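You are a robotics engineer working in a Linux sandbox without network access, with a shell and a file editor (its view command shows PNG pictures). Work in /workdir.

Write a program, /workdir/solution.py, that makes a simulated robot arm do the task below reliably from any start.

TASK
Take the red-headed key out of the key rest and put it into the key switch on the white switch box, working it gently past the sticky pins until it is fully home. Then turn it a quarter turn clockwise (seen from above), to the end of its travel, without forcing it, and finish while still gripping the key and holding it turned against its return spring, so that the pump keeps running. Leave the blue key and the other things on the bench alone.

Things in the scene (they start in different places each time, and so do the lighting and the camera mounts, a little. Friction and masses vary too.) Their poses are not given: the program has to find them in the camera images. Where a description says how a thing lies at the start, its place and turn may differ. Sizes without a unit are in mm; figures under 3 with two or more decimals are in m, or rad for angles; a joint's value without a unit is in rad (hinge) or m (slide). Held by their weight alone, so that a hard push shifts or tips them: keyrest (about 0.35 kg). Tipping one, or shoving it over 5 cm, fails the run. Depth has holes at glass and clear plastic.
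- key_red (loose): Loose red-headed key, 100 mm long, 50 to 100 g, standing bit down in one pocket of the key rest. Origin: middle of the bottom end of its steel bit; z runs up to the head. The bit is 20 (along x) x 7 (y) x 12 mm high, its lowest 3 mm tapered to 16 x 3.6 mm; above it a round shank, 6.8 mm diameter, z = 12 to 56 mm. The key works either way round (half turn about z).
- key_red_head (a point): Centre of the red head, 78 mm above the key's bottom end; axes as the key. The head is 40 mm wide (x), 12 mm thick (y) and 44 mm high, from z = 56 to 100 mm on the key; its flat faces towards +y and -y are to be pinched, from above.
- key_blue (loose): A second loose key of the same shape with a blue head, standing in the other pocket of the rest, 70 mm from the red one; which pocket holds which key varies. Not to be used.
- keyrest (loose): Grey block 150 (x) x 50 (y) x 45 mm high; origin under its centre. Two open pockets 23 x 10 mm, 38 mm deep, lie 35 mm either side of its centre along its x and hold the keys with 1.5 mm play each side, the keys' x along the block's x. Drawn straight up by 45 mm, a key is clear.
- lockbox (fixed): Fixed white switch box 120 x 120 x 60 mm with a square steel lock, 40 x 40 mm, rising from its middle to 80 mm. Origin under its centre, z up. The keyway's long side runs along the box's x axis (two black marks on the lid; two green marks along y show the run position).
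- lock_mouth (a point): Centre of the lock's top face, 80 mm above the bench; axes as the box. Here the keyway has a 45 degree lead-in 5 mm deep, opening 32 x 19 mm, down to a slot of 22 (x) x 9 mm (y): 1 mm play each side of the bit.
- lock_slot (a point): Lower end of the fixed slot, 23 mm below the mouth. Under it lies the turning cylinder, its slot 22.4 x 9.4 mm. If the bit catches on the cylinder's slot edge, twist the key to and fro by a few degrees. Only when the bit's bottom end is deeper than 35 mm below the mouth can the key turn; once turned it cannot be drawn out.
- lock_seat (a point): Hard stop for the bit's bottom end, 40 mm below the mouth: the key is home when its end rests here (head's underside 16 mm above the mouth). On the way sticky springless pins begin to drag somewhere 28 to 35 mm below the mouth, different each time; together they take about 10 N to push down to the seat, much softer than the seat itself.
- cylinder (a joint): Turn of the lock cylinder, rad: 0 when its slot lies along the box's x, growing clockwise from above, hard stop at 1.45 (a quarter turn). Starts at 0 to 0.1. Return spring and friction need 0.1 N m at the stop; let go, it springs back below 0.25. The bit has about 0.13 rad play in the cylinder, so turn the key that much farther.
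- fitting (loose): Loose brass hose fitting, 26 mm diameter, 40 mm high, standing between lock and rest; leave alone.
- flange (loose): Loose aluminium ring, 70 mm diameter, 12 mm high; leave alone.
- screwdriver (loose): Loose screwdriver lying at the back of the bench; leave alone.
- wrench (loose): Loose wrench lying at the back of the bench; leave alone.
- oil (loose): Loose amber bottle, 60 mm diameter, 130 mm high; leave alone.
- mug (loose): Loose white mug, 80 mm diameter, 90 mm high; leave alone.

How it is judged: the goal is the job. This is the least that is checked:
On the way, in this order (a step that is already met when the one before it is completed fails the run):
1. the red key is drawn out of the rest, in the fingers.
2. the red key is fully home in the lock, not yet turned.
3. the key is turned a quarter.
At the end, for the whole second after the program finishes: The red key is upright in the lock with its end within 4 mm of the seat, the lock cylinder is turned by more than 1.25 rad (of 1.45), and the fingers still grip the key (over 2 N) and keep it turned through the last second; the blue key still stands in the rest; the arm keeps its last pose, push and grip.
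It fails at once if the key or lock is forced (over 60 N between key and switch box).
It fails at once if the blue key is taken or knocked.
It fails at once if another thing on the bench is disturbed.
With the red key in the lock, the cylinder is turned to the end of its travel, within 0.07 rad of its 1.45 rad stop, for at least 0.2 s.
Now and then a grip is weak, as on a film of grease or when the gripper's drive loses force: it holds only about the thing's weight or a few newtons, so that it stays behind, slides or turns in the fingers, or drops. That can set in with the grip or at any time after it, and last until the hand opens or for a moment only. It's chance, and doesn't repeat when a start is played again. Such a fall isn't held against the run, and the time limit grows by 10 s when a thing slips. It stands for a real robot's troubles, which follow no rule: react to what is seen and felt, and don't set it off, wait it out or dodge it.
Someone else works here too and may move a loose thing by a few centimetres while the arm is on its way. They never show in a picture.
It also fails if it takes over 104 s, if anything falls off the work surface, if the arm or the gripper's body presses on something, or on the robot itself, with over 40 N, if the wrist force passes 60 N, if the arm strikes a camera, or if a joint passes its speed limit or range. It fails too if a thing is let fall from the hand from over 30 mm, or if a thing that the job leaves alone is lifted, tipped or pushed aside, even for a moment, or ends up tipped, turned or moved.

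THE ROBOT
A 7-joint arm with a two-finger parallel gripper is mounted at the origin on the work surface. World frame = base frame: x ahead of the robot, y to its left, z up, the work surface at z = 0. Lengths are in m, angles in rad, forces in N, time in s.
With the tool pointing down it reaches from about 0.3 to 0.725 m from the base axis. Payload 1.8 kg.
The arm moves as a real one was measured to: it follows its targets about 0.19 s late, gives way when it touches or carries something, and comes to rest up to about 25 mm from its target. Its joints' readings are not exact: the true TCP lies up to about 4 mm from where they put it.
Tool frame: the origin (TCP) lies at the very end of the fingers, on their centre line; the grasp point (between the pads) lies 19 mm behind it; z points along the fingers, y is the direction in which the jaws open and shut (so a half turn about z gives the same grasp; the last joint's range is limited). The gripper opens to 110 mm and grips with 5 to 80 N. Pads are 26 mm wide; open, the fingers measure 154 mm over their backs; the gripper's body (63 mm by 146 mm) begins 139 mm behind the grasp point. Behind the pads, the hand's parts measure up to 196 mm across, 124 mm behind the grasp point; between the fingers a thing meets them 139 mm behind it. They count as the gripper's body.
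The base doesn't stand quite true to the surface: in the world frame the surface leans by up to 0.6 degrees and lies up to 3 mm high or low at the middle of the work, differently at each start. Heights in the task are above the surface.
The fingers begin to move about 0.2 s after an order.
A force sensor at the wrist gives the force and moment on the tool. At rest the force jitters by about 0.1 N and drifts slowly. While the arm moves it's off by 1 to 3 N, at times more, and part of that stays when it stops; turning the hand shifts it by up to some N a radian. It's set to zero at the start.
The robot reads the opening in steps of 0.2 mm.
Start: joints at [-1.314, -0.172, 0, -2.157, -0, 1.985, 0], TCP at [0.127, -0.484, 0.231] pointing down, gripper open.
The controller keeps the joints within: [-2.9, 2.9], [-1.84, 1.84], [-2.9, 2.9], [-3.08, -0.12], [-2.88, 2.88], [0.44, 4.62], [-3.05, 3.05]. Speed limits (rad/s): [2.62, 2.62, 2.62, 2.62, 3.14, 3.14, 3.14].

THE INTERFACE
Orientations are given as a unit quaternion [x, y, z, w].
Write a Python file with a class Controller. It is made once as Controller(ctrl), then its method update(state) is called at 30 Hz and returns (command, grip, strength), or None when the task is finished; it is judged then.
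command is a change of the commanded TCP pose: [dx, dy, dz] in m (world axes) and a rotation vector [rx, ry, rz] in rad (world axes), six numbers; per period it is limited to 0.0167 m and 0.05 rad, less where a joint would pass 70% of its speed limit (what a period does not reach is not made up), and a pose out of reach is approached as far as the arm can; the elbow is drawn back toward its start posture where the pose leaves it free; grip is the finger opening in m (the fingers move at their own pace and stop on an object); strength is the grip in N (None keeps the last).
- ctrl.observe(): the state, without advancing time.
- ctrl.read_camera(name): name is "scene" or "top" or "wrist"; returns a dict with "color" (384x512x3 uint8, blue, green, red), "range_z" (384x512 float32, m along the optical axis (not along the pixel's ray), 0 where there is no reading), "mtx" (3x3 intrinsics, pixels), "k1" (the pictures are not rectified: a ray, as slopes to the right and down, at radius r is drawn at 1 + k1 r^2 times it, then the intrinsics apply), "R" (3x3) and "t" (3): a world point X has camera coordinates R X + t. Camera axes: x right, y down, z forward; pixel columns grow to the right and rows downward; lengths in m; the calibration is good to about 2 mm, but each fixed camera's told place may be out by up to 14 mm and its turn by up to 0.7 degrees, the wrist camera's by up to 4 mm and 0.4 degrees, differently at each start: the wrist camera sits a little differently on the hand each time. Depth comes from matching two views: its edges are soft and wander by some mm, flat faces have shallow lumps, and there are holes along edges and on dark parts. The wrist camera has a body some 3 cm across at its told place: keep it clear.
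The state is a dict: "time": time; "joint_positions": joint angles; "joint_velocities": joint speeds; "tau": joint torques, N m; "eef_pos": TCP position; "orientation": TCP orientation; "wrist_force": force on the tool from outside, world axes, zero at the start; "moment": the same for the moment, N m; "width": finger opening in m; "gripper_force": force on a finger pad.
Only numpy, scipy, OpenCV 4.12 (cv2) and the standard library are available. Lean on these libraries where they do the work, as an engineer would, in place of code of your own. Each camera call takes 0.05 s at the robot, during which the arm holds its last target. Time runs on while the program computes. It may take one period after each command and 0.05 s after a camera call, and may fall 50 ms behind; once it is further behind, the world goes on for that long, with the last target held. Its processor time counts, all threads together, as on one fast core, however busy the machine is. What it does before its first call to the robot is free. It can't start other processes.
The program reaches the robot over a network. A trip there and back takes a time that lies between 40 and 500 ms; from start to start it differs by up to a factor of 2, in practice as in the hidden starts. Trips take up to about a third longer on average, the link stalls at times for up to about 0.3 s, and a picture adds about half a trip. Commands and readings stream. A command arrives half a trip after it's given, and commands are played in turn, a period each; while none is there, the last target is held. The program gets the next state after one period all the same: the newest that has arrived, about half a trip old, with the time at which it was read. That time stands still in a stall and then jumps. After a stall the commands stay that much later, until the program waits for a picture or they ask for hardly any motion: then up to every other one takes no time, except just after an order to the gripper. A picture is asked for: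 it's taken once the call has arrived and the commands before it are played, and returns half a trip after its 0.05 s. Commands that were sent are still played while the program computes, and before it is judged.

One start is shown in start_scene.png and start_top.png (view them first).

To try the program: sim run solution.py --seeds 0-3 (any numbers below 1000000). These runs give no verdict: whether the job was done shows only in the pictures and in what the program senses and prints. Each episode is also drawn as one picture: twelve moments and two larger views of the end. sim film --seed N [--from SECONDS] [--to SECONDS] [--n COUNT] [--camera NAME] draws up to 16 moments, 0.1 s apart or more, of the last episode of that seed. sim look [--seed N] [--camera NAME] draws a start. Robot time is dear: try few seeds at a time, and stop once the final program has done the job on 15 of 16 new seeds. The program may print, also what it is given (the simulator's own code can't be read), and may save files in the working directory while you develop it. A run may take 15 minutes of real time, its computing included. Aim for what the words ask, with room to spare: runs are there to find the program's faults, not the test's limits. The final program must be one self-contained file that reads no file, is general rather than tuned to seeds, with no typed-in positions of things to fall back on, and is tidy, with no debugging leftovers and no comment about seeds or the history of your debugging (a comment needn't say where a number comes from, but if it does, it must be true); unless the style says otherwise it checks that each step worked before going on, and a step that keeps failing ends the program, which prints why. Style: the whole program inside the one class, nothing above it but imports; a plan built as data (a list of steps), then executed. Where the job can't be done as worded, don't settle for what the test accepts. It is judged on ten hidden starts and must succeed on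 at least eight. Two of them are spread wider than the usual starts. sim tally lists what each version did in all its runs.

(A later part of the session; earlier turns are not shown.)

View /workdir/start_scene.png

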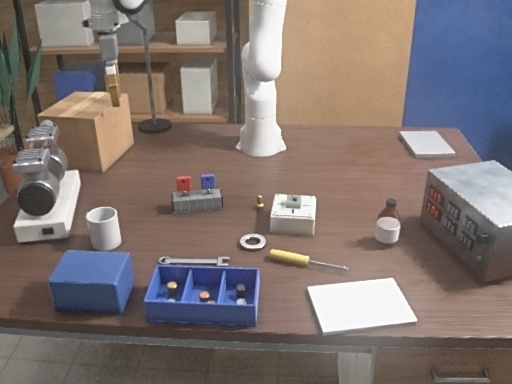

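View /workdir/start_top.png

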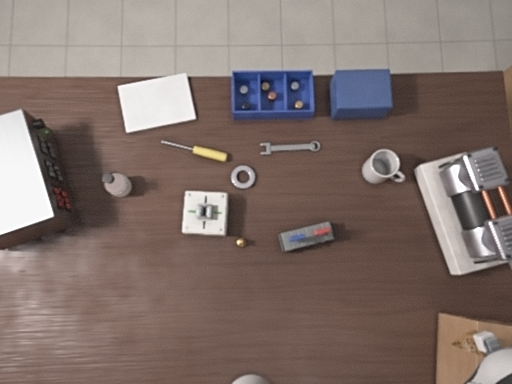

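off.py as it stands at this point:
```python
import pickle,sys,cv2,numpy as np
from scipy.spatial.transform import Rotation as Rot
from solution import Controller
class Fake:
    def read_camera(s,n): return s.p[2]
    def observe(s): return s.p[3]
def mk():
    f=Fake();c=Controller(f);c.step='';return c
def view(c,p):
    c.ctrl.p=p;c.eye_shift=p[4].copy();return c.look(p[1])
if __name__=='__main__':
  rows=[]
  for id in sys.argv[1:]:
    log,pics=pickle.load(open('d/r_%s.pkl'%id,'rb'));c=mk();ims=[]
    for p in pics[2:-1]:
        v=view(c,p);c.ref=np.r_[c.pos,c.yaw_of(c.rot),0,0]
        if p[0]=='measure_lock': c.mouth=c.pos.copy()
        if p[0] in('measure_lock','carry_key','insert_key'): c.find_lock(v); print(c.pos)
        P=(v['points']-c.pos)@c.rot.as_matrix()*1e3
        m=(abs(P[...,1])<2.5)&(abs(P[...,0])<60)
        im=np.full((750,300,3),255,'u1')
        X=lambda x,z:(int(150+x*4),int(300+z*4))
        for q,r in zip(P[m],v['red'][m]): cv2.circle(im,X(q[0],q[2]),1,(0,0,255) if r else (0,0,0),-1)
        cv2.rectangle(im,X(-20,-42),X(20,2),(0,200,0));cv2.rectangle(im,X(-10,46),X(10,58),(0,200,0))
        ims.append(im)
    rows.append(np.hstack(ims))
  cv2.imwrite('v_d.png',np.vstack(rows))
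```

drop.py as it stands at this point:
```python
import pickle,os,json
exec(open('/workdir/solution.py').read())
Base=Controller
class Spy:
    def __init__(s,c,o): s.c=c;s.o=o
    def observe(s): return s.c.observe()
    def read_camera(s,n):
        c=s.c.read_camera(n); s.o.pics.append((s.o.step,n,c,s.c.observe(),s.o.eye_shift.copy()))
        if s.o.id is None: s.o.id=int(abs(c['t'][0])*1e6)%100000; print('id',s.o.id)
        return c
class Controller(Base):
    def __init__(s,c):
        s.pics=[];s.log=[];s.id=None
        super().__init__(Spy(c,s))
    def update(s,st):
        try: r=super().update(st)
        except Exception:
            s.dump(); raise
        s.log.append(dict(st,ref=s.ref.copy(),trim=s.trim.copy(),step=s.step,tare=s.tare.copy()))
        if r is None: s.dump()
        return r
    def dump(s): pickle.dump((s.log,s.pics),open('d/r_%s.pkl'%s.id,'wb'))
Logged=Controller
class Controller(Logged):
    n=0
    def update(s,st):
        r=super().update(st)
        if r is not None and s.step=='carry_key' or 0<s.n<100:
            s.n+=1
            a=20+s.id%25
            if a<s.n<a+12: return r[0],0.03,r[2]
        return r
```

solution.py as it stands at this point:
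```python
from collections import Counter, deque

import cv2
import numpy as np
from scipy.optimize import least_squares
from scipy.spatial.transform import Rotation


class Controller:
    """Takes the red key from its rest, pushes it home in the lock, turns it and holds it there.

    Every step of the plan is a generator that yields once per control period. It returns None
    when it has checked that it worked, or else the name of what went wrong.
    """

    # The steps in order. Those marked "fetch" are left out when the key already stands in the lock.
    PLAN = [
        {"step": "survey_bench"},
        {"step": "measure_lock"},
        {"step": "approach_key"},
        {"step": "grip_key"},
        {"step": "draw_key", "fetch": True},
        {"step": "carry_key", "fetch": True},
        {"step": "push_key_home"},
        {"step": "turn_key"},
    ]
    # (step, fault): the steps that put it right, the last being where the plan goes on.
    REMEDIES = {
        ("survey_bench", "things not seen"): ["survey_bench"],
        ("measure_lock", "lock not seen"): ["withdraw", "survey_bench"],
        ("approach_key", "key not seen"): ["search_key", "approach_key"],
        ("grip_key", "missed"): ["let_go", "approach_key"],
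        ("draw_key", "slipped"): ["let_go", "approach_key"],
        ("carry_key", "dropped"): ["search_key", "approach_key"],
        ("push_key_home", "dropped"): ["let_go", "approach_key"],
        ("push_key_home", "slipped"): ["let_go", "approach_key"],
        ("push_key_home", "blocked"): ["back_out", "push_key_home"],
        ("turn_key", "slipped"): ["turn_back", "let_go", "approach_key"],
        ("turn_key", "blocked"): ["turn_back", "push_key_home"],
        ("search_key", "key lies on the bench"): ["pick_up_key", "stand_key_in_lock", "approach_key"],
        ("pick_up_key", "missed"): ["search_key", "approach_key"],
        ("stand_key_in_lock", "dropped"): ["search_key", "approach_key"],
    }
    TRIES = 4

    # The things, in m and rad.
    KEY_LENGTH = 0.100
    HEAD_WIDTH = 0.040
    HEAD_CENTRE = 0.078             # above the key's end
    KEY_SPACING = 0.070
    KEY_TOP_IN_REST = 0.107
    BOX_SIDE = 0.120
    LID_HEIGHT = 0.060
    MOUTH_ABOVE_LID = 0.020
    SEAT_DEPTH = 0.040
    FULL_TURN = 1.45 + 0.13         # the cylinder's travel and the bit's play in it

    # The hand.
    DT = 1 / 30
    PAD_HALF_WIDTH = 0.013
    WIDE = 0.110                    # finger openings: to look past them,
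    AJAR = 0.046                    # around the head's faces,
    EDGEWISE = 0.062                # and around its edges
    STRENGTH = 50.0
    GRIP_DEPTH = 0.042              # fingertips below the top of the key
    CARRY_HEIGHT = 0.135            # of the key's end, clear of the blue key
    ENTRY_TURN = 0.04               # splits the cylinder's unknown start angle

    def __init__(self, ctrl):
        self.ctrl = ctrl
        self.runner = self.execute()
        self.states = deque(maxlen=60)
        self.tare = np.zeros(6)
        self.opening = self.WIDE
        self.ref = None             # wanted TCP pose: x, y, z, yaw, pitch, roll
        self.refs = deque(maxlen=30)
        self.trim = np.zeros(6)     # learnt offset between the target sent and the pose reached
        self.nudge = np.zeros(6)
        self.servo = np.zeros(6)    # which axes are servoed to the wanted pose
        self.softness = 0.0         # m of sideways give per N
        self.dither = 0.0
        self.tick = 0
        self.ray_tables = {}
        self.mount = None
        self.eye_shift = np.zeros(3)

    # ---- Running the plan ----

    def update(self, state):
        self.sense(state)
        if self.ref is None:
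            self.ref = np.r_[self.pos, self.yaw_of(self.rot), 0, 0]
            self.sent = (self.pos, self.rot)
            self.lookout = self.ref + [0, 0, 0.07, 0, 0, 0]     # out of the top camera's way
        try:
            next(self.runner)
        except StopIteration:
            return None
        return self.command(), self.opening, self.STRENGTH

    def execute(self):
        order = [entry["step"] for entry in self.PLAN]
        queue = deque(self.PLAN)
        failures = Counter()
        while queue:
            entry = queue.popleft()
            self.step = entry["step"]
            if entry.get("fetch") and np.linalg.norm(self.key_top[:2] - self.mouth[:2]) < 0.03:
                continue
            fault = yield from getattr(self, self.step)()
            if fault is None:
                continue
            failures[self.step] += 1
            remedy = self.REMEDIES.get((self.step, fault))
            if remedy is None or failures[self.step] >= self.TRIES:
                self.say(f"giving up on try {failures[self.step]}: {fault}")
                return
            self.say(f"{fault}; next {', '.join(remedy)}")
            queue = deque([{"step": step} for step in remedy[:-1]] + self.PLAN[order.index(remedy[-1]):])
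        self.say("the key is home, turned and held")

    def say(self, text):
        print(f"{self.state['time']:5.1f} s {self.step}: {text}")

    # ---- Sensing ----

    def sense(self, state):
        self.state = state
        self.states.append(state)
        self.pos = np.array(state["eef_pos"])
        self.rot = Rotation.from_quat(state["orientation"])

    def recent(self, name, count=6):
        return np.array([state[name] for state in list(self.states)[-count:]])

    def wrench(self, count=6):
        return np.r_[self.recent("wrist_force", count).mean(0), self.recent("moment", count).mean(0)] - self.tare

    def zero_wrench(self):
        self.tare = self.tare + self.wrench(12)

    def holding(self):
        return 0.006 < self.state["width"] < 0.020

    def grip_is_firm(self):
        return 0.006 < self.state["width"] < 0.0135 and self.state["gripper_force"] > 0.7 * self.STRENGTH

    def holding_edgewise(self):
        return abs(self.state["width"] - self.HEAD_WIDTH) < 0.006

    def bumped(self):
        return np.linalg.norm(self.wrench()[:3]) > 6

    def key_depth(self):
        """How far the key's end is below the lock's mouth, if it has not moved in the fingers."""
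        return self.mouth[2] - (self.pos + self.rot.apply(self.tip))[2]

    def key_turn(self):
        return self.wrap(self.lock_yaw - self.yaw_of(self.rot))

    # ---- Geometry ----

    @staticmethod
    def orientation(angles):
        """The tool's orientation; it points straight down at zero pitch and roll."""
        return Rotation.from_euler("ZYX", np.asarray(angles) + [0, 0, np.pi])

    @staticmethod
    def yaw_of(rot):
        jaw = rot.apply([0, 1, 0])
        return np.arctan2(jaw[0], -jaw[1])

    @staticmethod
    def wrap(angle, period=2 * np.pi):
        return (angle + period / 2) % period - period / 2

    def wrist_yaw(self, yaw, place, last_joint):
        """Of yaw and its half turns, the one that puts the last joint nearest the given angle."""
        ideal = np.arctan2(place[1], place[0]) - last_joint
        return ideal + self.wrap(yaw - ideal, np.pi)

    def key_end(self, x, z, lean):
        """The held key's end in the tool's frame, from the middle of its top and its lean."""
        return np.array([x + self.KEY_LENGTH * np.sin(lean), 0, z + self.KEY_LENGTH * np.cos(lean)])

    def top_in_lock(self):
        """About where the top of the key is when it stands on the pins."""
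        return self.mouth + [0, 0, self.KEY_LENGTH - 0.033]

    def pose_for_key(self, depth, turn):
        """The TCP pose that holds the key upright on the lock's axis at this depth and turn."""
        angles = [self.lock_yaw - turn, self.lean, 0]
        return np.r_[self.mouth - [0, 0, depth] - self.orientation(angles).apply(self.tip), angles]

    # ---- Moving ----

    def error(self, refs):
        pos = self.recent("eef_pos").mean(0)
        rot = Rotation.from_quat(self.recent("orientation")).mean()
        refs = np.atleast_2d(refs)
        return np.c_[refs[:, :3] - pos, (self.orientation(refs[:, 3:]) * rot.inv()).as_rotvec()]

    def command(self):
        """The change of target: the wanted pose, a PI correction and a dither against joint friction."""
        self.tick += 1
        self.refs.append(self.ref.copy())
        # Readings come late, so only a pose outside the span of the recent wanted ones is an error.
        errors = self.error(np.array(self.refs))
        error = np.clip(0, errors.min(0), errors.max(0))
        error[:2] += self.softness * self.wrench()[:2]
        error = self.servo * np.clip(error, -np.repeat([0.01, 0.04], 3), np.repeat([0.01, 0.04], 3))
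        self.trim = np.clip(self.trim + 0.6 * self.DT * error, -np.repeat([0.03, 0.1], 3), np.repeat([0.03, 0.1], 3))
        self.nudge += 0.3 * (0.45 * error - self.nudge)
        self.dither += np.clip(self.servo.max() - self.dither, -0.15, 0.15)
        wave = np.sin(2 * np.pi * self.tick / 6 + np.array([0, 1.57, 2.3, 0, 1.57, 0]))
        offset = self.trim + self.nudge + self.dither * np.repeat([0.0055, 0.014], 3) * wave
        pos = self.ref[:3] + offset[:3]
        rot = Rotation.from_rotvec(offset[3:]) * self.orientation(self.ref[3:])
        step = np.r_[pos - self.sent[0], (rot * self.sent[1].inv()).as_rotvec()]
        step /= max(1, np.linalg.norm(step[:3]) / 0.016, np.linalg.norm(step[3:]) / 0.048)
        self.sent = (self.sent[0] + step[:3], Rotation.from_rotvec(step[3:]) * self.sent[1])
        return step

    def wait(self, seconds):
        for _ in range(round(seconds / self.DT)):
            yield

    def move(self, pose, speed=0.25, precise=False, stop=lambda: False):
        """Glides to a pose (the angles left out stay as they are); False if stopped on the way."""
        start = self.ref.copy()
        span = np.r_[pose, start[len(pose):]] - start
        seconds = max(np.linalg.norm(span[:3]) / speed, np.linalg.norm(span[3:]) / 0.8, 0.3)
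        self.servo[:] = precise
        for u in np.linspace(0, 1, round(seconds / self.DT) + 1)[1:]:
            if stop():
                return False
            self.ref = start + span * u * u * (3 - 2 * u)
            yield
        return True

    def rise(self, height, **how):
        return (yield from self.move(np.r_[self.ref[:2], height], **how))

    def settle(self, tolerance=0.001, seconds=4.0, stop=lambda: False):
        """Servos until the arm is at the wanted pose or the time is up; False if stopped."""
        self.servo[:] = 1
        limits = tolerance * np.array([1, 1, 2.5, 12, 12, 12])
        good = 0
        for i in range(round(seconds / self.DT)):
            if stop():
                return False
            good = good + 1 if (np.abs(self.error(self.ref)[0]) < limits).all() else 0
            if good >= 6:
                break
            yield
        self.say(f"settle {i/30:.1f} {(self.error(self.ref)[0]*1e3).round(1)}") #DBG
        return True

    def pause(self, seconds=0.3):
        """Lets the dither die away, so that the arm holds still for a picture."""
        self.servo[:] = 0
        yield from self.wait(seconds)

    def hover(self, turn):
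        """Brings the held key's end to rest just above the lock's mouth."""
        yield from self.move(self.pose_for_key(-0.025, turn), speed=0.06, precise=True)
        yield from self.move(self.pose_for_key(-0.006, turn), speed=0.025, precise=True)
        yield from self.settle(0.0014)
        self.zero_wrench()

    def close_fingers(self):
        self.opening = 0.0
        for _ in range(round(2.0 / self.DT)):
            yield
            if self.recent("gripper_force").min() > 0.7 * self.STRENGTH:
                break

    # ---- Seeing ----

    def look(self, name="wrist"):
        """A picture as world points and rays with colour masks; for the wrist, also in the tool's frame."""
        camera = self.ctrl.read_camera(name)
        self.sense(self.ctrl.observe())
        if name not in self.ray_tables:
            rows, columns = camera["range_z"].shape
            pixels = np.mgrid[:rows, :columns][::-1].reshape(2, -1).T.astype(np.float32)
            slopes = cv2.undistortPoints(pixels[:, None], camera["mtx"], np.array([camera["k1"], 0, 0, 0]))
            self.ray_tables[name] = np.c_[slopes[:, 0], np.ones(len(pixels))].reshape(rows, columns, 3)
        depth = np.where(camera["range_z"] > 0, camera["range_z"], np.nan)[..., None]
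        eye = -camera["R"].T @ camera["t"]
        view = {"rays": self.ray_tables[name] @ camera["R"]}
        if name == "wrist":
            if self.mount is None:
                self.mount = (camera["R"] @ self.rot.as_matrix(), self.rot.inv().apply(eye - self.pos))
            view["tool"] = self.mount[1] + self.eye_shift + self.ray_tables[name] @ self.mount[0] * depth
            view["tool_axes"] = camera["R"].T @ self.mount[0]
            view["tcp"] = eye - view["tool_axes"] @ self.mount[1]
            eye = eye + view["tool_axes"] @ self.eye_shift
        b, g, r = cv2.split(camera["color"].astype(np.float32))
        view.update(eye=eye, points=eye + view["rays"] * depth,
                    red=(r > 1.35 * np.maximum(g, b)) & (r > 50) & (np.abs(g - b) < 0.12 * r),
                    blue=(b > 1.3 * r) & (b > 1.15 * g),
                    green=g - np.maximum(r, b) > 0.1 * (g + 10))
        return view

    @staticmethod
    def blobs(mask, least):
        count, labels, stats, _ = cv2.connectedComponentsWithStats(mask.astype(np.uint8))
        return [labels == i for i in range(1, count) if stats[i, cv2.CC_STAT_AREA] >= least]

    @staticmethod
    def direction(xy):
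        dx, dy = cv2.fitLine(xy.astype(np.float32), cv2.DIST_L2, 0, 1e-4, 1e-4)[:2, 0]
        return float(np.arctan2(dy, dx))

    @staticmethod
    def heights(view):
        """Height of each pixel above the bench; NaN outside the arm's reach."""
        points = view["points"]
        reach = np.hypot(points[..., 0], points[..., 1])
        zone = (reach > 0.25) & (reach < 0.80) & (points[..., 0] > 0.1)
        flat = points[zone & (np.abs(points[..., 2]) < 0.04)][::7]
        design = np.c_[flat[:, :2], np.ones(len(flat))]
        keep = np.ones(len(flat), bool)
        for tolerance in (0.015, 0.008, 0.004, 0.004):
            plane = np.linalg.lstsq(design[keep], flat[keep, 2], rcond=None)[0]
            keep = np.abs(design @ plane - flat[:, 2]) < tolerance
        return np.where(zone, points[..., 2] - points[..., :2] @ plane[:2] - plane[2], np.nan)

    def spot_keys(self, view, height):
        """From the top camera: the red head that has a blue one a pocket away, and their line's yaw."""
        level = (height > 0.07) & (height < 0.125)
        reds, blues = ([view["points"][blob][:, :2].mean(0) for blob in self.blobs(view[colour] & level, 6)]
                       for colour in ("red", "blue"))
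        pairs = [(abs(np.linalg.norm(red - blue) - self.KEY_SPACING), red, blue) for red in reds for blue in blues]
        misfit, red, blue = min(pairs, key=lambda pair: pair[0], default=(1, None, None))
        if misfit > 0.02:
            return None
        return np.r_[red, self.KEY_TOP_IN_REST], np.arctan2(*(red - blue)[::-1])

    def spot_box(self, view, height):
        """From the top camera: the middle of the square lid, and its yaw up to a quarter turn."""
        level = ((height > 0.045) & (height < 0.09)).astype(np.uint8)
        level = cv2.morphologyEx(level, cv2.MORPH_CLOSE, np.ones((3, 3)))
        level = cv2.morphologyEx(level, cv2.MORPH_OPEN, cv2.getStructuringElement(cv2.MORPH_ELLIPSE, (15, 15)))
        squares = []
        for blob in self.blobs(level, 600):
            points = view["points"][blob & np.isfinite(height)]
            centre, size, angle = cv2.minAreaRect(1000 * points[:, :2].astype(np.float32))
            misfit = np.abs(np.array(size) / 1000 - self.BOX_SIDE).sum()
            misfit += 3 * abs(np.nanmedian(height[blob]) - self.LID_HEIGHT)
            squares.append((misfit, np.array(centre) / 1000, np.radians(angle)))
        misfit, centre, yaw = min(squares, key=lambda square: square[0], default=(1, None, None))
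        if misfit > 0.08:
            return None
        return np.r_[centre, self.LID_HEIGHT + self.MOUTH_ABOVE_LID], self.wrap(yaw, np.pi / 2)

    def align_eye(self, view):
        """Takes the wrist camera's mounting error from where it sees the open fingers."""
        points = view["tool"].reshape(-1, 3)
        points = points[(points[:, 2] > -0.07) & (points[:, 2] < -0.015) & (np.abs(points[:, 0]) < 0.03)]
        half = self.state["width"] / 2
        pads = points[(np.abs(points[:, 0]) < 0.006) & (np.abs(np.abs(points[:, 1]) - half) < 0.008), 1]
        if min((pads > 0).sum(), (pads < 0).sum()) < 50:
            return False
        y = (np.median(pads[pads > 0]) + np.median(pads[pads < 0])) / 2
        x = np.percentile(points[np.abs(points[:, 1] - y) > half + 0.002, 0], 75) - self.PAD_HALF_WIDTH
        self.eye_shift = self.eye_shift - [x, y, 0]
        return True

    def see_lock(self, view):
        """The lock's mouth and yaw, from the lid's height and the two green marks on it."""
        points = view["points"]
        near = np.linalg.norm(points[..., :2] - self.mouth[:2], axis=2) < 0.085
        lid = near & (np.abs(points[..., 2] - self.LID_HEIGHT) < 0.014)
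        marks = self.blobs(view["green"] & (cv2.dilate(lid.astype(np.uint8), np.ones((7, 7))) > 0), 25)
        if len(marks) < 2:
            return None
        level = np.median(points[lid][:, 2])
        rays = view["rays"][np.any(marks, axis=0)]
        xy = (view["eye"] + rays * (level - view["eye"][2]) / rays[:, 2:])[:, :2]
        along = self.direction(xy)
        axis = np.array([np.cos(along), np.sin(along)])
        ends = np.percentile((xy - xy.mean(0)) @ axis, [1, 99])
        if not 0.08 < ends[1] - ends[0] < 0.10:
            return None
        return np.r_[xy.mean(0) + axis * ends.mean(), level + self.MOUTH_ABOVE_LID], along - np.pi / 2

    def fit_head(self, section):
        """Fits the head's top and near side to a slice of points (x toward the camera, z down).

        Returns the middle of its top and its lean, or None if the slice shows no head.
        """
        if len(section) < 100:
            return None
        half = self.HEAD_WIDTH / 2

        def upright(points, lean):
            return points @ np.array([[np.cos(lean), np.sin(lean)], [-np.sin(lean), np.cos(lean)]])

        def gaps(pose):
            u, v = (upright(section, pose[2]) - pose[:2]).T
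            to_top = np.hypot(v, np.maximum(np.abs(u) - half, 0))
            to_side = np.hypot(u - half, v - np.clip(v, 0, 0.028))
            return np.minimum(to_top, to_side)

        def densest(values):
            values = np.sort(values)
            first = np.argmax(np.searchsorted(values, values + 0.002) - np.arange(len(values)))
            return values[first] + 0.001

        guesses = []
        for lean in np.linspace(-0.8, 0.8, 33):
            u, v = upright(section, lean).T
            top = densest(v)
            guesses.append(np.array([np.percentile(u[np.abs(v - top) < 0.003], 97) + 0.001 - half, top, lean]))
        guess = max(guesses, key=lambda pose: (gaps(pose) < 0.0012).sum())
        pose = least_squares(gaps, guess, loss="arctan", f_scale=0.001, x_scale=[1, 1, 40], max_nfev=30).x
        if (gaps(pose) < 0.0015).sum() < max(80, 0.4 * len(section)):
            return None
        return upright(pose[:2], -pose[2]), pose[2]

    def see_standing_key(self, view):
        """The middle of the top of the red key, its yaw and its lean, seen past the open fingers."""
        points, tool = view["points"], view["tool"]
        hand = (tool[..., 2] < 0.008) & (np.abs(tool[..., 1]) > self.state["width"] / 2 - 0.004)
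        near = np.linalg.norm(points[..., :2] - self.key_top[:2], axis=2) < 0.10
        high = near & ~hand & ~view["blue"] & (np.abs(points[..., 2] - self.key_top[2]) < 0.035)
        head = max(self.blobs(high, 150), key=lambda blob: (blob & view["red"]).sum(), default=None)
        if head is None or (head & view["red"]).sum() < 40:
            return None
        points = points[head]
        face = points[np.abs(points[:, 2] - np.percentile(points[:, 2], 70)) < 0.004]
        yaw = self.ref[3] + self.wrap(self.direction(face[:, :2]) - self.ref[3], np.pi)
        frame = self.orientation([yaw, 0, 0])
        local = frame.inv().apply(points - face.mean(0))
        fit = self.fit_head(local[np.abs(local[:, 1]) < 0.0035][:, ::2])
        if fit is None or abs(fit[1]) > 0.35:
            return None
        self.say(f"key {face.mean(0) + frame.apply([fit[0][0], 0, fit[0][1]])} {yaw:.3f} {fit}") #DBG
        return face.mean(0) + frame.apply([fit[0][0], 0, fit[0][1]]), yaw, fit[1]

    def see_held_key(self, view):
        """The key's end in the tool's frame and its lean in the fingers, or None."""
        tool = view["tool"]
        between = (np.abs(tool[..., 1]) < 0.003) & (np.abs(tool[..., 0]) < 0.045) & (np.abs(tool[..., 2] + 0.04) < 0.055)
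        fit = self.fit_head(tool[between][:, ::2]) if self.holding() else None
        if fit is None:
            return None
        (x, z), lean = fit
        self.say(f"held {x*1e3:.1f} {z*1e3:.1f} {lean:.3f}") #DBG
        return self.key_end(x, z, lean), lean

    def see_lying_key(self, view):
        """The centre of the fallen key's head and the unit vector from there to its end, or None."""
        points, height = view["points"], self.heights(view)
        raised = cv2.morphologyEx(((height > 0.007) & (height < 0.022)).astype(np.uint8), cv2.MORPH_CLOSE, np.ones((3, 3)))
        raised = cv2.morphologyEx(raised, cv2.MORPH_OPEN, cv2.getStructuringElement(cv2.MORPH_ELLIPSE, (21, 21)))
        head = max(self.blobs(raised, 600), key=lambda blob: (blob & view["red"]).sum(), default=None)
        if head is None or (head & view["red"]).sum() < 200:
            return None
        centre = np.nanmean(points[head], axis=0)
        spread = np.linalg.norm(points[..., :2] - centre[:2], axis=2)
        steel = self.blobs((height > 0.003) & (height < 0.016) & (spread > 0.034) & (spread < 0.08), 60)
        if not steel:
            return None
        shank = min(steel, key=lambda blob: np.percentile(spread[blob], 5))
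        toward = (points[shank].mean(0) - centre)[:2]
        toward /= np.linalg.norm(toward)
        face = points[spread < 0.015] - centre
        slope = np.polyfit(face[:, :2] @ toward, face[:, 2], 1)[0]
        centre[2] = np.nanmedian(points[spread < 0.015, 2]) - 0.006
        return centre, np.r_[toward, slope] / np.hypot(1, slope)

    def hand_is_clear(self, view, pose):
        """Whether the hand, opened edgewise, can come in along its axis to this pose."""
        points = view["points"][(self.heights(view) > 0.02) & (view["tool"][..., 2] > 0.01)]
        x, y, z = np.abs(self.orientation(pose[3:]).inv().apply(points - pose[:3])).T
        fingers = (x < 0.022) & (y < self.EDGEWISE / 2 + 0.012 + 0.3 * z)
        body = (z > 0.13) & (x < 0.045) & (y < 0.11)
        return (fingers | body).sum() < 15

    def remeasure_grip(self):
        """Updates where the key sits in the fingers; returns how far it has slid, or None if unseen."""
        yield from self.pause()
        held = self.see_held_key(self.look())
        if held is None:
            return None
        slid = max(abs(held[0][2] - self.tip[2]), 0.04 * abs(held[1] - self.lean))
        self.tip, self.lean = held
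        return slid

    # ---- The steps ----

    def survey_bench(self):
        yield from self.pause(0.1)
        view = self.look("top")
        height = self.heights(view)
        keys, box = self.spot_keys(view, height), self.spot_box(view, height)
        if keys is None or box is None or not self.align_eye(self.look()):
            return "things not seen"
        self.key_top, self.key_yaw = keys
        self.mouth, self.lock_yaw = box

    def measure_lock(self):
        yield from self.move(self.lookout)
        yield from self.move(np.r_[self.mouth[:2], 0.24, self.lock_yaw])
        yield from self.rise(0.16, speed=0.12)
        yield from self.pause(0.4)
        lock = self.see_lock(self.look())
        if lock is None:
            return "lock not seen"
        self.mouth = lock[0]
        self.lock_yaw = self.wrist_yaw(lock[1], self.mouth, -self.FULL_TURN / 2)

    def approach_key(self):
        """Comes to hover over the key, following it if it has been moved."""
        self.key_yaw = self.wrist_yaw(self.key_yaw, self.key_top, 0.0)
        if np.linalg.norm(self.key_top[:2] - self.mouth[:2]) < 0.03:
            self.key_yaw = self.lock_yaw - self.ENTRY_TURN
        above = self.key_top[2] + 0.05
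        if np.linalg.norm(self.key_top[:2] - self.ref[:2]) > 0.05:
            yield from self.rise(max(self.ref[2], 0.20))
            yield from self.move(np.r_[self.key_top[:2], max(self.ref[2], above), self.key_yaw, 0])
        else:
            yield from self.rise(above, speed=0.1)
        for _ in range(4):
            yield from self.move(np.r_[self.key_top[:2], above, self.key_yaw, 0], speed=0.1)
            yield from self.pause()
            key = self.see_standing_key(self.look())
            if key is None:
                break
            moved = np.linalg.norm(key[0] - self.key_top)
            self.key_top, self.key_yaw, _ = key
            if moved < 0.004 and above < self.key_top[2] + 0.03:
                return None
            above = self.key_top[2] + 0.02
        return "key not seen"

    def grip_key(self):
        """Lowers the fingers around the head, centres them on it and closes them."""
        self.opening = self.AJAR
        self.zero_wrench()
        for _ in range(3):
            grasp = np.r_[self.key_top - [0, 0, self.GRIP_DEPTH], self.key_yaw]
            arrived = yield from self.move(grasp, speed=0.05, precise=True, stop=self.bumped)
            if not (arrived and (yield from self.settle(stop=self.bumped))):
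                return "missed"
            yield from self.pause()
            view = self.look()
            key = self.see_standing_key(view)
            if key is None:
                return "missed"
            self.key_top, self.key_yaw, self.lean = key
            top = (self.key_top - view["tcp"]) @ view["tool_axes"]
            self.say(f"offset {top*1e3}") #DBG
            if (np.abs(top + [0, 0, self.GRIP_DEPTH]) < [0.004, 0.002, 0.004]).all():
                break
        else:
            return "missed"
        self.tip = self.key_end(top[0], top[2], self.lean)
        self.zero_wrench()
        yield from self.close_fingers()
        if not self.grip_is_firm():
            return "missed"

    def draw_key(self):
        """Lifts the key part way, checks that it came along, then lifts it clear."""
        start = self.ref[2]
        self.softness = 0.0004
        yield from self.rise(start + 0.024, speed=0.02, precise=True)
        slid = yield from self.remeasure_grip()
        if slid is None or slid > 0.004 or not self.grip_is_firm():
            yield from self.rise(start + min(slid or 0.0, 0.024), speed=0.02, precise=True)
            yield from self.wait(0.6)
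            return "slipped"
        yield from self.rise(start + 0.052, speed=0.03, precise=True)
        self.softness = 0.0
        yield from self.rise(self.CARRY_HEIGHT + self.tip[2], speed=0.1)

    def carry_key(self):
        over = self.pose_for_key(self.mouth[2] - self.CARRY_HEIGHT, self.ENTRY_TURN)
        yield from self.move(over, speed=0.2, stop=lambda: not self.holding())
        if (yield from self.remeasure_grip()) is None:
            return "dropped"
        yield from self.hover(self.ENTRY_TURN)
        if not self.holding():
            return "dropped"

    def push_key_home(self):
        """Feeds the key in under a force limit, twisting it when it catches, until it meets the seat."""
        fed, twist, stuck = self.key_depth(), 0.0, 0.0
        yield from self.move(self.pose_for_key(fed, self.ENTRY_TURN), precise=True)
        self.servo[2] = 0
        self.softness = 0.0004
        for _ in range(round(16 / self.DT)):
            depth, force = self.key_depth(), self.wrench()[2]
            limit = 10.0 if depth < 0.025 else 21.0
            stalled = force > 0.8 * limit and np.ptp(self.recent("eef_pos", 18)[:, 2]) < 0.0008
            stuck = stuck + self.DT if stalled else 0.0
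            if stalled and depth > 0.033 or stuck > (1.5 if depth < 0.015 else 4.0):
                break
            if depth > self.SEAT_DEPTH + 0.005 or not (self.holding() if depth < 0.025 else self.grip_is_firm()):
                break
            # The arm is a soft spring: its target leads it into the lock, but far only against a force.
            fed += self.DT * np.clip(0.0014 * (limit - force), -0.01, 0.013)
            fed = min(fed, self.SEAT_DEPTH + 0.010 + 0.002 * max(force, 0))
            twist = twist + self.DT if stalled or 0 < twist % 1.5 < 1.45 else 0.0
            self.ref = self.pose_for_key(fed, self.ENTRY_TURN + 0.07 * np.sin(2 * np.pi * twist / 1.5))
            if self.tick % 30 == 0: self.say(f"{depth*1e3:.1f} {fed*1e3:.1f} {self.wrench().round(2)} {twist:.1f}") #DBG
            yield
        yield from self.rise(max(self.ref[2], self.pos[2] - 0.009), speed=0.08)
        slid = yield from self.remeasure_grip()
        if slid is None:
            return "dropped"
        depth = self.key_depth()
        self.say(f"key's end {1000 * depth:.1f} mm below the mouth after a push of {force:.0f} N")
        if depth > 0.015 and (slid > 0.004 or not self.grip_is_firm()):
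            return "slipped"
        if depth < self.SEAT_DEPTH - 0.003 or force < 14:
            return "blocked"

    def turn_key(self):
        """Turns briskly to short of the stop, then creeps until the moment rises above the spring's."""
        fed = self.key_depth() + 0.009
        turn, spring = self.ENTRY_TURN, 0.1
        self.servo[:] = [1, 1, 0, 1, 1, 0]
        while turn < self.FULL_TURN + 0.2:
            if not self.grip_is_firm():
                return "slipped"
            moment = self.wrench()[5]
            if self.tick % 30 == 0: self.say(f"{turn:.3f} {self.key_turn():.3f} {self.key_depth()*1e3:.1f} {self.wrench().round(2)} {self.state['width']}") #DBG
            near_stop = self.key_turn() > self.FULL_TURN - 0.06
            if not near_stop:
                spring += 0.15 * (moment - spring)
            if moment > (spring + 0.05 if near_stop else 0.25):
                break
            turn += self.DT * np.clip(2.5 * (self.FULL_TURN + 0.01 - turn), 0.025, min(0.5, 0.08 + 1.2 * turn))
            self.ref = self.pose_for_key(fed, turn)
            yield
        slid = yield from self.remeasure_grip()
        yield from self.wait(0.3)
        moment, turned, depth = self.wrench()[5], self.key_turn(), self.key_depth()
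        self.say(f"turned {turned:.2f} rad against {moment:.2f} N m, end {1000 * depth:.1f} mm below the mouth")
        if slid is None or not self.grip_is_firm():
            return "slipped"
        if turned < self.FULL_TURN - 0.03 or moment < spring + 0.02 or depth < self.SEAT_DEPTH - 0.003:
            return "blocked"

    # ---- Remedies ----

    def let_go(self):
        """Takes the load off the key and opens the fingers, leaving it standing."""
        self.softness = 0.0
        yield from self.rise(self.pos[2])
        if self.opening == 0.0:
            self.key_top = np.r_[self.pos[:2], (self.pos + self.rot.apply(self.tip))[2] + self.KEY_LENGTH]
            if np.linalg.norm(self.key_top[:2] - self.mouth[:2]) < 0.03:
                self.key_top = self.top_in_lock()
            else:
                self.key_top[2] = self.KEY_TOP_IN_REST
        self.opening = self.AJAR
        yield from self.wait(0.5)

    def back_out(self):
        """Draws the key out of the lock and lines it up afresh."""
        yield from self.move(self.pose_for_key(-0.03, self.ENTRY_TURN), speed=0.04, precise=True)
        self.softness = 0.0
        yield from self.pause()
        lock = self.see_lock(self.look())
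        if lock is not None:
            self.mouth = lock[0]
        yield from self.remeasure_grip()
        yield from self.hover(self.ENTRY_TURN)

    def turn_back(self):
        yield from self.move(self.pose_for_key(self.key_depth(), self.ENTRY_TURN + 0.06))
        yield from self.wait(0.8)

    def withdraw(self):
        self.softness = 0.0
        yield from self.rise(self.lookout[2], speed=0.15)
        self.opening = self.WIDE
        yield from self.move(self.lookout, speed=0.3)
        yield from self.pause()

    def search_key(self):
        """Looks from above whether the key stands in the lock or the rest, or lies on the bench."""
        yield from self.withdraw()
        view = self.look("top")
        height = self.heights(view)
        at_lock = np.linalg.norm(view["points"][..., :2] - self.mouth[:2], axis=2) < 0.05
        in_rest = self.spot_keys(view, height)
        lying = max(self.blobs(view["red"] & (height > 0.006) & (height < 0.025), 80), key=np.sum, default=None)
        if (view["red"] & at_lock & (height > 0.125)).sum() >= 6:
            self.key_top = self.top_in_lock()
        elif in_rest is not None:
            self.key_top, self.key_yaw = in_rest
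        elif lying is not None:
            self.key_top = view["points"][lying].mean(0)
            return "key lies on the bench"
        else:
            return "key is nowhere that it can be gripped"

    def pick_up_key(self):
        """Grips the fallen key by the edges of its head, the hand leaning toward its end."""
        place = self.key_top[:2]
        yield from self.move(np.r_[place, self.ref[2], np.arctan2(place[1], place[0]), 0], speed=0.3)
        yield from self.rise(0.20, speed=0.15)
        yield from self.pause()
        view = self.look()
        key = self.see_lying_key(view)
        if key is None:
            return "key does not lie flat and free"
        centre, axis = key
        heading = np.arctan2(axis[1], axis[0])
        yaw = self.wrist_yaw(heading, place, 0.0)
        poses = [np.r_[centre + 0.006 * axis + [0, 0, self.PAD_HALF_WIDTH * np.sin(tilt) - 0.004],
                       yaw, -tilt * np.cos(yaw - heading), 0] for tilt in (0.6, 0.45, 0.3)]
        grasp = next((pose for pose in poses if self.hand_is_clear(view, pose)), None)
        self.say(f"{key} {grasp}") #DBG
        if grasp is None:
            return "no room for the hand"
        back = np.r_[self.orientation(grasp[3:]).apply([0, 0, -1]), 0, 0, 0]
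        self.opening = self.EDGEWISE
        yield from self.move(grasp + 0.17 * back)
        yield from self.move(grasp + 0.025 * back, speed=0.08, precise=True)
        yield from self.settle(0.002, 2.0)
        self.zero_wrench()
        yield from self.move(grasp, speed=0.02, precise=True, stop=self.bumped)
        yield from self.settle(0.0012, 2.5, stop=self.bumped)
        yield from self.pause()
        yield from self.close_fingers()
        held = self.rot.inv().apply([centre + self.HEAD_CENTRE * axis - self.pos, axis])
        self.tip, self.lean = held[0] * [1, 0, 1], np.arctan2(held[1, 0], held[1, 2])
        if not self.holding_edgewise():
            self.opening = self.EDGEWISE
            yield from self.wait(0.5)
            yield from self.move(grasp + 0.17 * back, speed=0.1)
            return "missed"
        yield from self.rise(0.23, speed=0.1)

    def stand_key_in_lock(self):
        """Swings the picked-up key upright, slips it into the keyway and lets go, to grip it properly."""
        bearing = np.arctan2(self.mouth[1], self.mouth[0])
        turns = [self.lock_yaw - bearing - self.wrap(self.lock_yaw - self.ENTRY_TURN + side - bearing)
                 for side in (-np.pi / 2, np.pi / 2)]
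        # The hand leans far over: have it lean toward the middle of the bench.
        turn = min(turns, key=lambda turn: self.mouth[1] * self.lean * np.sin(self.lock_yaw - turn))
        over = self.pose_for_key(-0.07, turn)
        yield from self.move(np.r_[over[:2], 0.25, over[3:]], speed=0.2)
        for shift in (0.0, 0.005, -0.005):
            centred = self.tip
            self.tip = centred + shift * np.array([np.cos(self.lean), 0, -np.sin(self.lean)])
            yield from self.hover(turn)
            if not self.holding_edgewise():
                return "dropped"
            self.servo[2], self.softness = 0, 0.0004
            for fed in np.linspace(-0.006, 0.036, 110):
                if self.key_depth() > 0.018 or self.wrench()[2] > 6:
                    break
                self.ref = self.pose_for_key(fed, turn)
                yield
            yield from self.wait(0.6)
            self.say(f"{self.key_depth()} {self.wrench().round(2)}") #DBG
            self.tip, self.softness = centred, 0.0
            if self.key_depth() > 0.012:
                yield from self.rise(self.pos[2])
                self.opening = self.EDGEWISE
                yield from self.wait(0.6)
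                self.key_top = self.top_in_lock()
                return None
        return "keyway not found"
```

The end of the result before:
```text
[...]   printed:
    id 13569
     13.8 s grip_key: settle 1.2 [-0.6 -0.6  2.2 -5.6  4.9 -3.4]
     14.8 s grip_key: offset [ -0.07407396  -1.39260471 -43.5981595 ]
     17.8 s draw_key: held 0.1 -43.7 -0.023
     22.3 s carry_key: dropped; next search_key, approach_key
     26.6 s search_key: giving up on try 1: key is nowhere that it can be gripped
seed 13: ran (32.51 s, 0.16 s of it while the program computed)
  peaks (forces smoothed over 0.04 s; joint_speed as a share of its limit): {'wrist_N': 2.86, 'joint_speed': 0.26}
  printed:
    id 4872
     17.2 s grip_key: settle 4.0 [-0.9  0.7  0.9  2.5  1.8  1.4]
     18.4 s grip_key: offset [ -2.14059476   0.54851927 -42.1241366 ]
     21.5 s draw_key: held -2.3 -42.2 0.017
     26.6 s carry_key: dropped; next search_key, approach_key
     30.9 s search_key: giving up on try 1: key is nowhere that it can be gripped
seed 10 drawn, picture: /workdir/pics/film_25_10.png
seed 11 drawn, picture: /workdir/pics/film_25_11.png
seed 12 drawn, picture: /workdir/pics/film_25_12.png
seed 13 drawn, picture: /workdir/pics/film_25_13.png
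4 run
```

```bash
cd /workdir; cat > t2.py <<'E'
from off import *
ims=[]
for id in sys.argv[1:]:
    log,pics=pickle.load(open('d/r_%s.pkl'%id,'rb'));p=pics[-1];ims.append(p[2]['color'] if p[1]=='wrist' else cv2.resize(p[2]['color'][120:312,130:386],None,fx=2,fy=2))
cv2.imwrite('v_w.png',np.vstack([np.hstack(ims[:2]),np.hstack(ims[2:])]))
E
python3 t2.py 35153 4052 13569 4872
```

View /workdir/v_w.png

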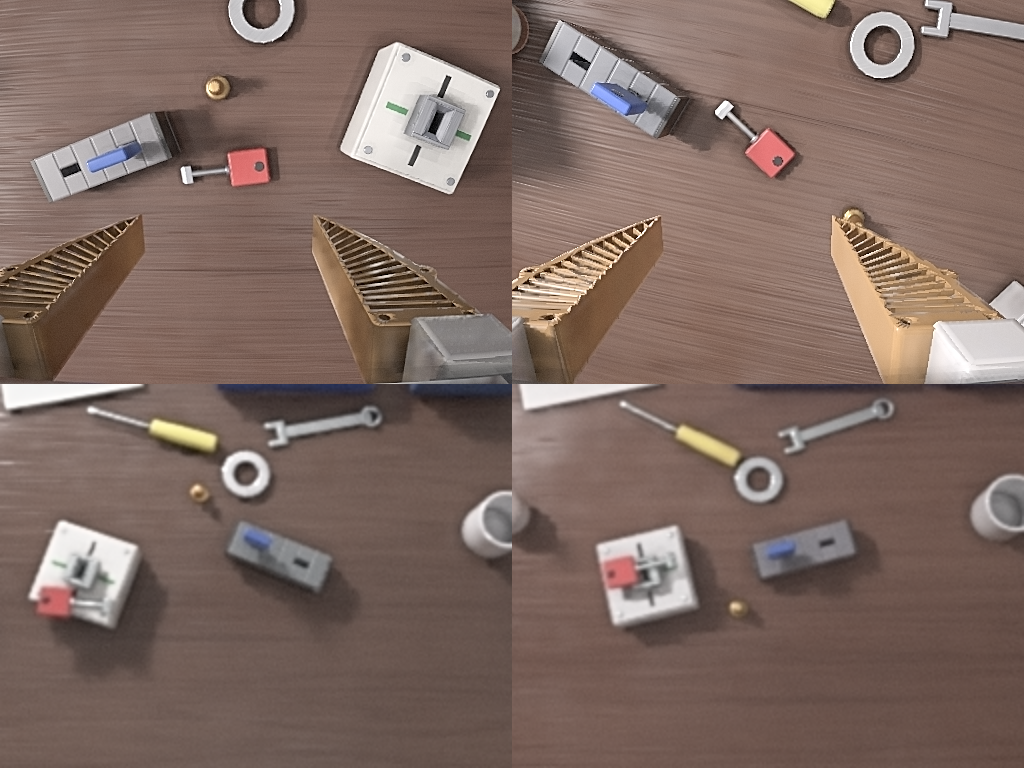

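```bash
cd /workdir; cat > ed.py <<'E'
s=open('solution.py').read()
def rep(a,b,n=1):
    global s
    assert s.count(a)==n,(a,s.count(a))
    s=s.replace(a,b)
def between(a,b,new):
    global s
    i=s.index(a); j=s.index(b,i) if b else len(s)
    s=s[:i]+new+s[j:]
def save(): open('solution.py','w').write(s)
E
python3 - <<'E'
exec(open('ed.py').read())
between("    def see_lying_key","    def remeasure_grip",'''    def see_lying_key(self, view):
        """The centre of the fallen key's head and the unit vector from there to its end, or None."""
        points = view["points"]
        near = np.linalg.norm(points[..., :2] - self.key_top[:2], axis=2) < 0.10
        raised = near & (self.heights(view) > 0.006) & (view["tool"][..., 2] > 0.01)
        head = max(self.blobs(view["red"] & raised, 500), key=np.sum, default=None)
        if head is None:
            return None
        face = points[cv2.erode(head.astype(np.uint8), np.ones((5, 5))) > 0]
        axes = np.linalg.svd(face - face.mean(0), full_matrices=False)[2]
        axes[2] *= np.sign(axes[2, 2])
        if axes[2, 2] < 0.9:
            return None
        local = (points - face.mean(0)) @ axes.T
        outline = local[head & (local[..., 2] > -0.003), :2]
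        middle, _, angle = cv2.minAreaRect(1000 * outline.astype(np.float32))
        middle = np.array(middle) / 1000
        # The shank leaves the middle of one of the four sides, just under the level of the face.
        level = local[near & (np.abs(local[..., 2] + 0.004) < 0.004), :2] - middle
        strips = []
        for side in np.radians(angle + 90 * np.arange(4)):
            along, across = (level @ [[np.cos(side), -np.sin(side)], [np.sin(side), np.cos(side)]]).T
            strips.append(level[(along > 0.045) & (along < 0.08) & (np.abs(across) < 0.012)])
        shank = max(strips, key=len)
        if len(shank) < 60:
            return None
        toward = shank.mean(0) / np.linalg.norm(shank.mean(0))
        return face.mean(0) + np.r_[middle, -0.006] @ axes, toward @ axes[:2]

    def hand_is_clear(self, view, pose):
        """Whether the hand, opened edgewise, can come in along its axis to this pose."""
        points = view["points"][(view["points"][..., 2] > pose[2] - 0.002) & (view["tool"][..., 2] > 0.02)]
        x, y, z = self.orientation(pose[3:]).inv().apply(points - pose[:3]).T
        x, y, back = np.abs(x), np.abs(y), -z
        fingers = (back > -0.003) & (x < 0.02) & (y > 0.026) & (y < self.EDGEWISE / 2 + 0.008 + 0.3 * back)
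        body = (back > 0.13) & (x < 0.045) & (y < 0.11)
        return (fingers | body).sum() < 15

''')
rep('''view["red"] & (height > 0.006) & (height < 0.025), 80)''','''view["red"] & (height > 0.006) & (height < 0.11), 110)''')
s=s.replace("key lies on the bench","key is lying down").replace("or lies on the bench","or is lying down")
rep('''        yield from self.rise(0.20, speed=0.15)
''','''        yield from self.rise(self.key_top[2] + 0.18, speed=0.15)
''')
rep('''        yield from self.rise(0.23, speed=0.1)''','''        yield from self.rise(0.25, speed=0.1)''')
save()
E
cat > t3.py <<'E'
from off import *
for id in sys.argv[1:]:
    log,pics=pickle.load(open('d/r_%s.pkl'%id,'rb'));c=mk();view(c,pics[1])
    p=[p for p in pics if p[0]=='search_key'][0];v=view(c,p);h=c.heights(v)
    b=c.blobs(v['red']&(h>.006)&(h<.11),20);print([(m.sum(),v['points'][m].mean(0).round(3)) for m in b])
    c.key_top=v['points'][max(b,key=np.sum)].mean(0)
    if pics[-1][1]=='wrist': print(c.see_lying_key(view(c,pics[-1])))
E
python3 t3.py 35153 4052 13569 4872; sim run drop.py --seeds 10-13 > o.txt; grep -v -E "key: key \[|turn_key: [0-9]|push_key_home: -?[0-9]" o.txt
```

```text
[(np.int64(169), array([ 0.476, -0.008,  0.004]))]
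(array([ 0.48298001, -0.01202195,  0.00679486]), array([-0.09514483,  0.99545239, -0.00469027]))
[(np.int64(153), array([0.54 , 0.5  , 0.057])), (np.int64(154), array([0.497, 0.101, 0.003]))]
(array([0.51610144, 0.09499683, 0.00436535]), array([ 0.5329155 ,  0.84608487, -0.01189334]))
[(np.int64(200), array([0.559, 0.503, 0.076])), (np.int64(221), array([0.468, 0.263, 0.069]))]
[(np.int64(230), array([0.515, 0.201, 0.098]))]
seed 10: ran (77.38 s, 0.05 s of it while the program computed)
  peaks (forces smoothed over 0.04 s; joint_speed as a share of its limit): {'wrist_N': 20.49, 'joint_speed': 0.64}
  printed:
    id 35153
     13.4 s grip_key: settle 1.1 [-0.7  0.2  1.5 -2.4  2.8 -3.1]
     14.4 s grip_key: offset [  2.66895468  -0.75858511 -43.95728148]
     17.5 s draw_key: held 3.0 -44.1 -0.014
     21.6 s carry_key: dropped; next search_key, approach_key
     25.8 s search_key: key is lying down; next pick_up_key, stand_key_in_lock, approach_key
     29.7 s pick_up_key: (array([0.48985478, 0.01454305, 0.00695981]), array([-0.39807131,  0.9173466 , -0.00380207])) [ 0.48746635  0.02004713  0.01027735 -1.16137976  0.6         0.        ]
     34.6 s pick_up_key: settle 1.4 [ 0.6  1.7  0.5  9.6  4.2 -0.1]
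     37.4 s pick_up_key: settle 1.5 [ 0.6  0.6 -0.1  3.   3.5 -0.5]
     46.1 s stand_key_in_lock: settle 1.0 [-1.3 -0.3 -2.9 -0.8  8.4  1.5]
     50.1 s stand_key_in_lock: 0.023691157708990204 [ 2.56 -0.35  2.17 -0.69 -0.35  0.67]
     59.9 s grip_key: settle 2.4 [-0.6 -0.4  0.8 -4.9  3.9 -6.3]
     60.9 s grip_key: offset [ -0.12015079   0.08067171 -42.86150112]
     67.1 s push_key_home: held 0.3 -43.2 -0.060
     67.1 s push_key_home: key's end 39.8 mm below the mouth after a push of 17 N
     75.4 s turn_key: held 0.0 -43.1 -0.043
     75.7 s turn_key: turned 1.63 rad against 0.20 N m, end 39.7 mm below the mouth
     75.7 s turn_key: the key is home, turned and held
seed 11: ran (87.02 s, 0.1 s of it while the program computed)
  peaks (forces smoothed over 0.04 s; joint_speed as a share of its limit): {'wrist_N': 23.8, 'joint_speed': 0.55}
  printed:
    id 4052
     13.7 s grip_key: settle 0.9 [-0.2  0.8  1.7 -2.6  1.7 -4.5]
     14.8 s grip_key: offset [ -0.76041676  -2.61657946 -43.97670272]
     19.2 s grip_key: settle 4.0 [-0.8 -0.5  1.5 -0.1 -0.2 -1.1]
     20.4 s grip_key: offset [ -0.77683598  -0.79509854 -43.11326346]
     23.9 s draw_key: held -0.9 -43.3 -0.004
     28.5 s carry_key: dropped; next search_key, approach_key
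     32.5 s search_key: key is lying down; next pick_up_key, stand_key_in_lock, approach_key
     36.9 s pick_up_key: (array([0.52424206, 0.09336072, 0.00445285]), array([ 0.58406487,  0.8116966 , -0.00410547])) [ 0.52774645  0.0982309   0.00426998  0.94706274 -0.3         0.        ]
     41.1 s pick_up_key: settle 1.4 [-1.3 -1.3  2.6  5.7  8.9 -7. ]
     44.9 s pick_up_key: settle 2.5 [-3.2 -0.3  2.3  3.3  3.5 -0.1]
     54.8 s stand_key_in_lock: settle 1.0 [ 0.5  1.3  1.1  4.9  2.2 -7.9]
     58.6 s stand_key_in_lock: 0.025012294019896922 [ 0.93 -0.28  0.49 -0.27 -0.04  0.31]
     68.3 s grip_key: settle 1.5 [-0.8 -0.6  1.8  3.5  2.1  5. ]
     69.6 s grip_key: offset [ -0.36603744  -1.26833655 -44.03912076]
     75.5 s push_key_home: held 0.1 -44.0 -0.025
     75.5 s push_key_home: key's end 40.7 mm below the mouth after a push of 17 N
     84.8 s turn_key: held -0.2 -44.0 -0.023
     85.1 s turn_key: turned 1.65 rad against 0.23 N m, end 40.6 mm below the mouth
     85.1 s turn_key: the key is home, turned and held
seed 12: ran (32.37 s, 0.12 s of it while the program computed)
  peaks (forces smoothed over 0.04 s; joint_speed as a share of its limit): {'wrist_N': 2.85, 'joint_speed': 0.53}
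  printed:
    id 13569
     13.8 s grip_key: settle 1.2 [-0.6 -0.8  2.2 -5.8  5.1 -3.5]
     14.7 s grip_key: offset [ -0.65004555  -1.06974679 -43.69780867]
     17.8 s draw_key: held -0.1 -43.8 -0.027
     22.3 s carry_key: dropped; next search_key, approach_key
     26.6 s search_key: key is lying down; next pick_up_key, stand_key_in_lock, approach_key
     30.8 s pick_up_key: (array([0.47290355, 0.2510634 , 0.07243773]), array([-0.06644305, -0.99776204,  0.00749909])) None
     30.8 s pick_up_key: giving up on try 1: no room for the hand
seed 13: ran (35.82 s, 0.12 s of it while the program computed)
  peaks (forces smoothed over 0.04 s; joint_speed as a share of its limit): {'wrist_N': 2.85, 'joint_speed': 0.27}
  printed:
    id 4872
     16.2 s grip_key: settle 3.1 [-0.9  0.3  0.8  4.4  1.9  3.4]
     17.4 s grip_key: offset [ -1.43962478   0.76091234 -41.73755935]
     20.9 s draw_key: held -1.5 -41.9 -0.001
     25.8 s carry_key: dropped; next search_key, approach_key
     30.2 s search_key: key is lying down; next pick_up_key, stand_key_in_lock, approach_key
     34.1 s pick_up_key: (array([0.50560196, 0.18874076, 0.09215831]), array([ 0.24346761, -0.96989557,  0.00510929])) None
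     34.1 s pick_up_key: giving up on try 1: no room for the hand
seed 10 drawn, picture: /workdir/pics/film_29_10.png
seed 11 drawn, picture: /workdir/pics/film_29_11.png
seed 12 drawn, picture: /workdir/pics/film_29_12.png
seed 13 drawn, picture: /workdir/pics/film_29_13.png
4 run
```

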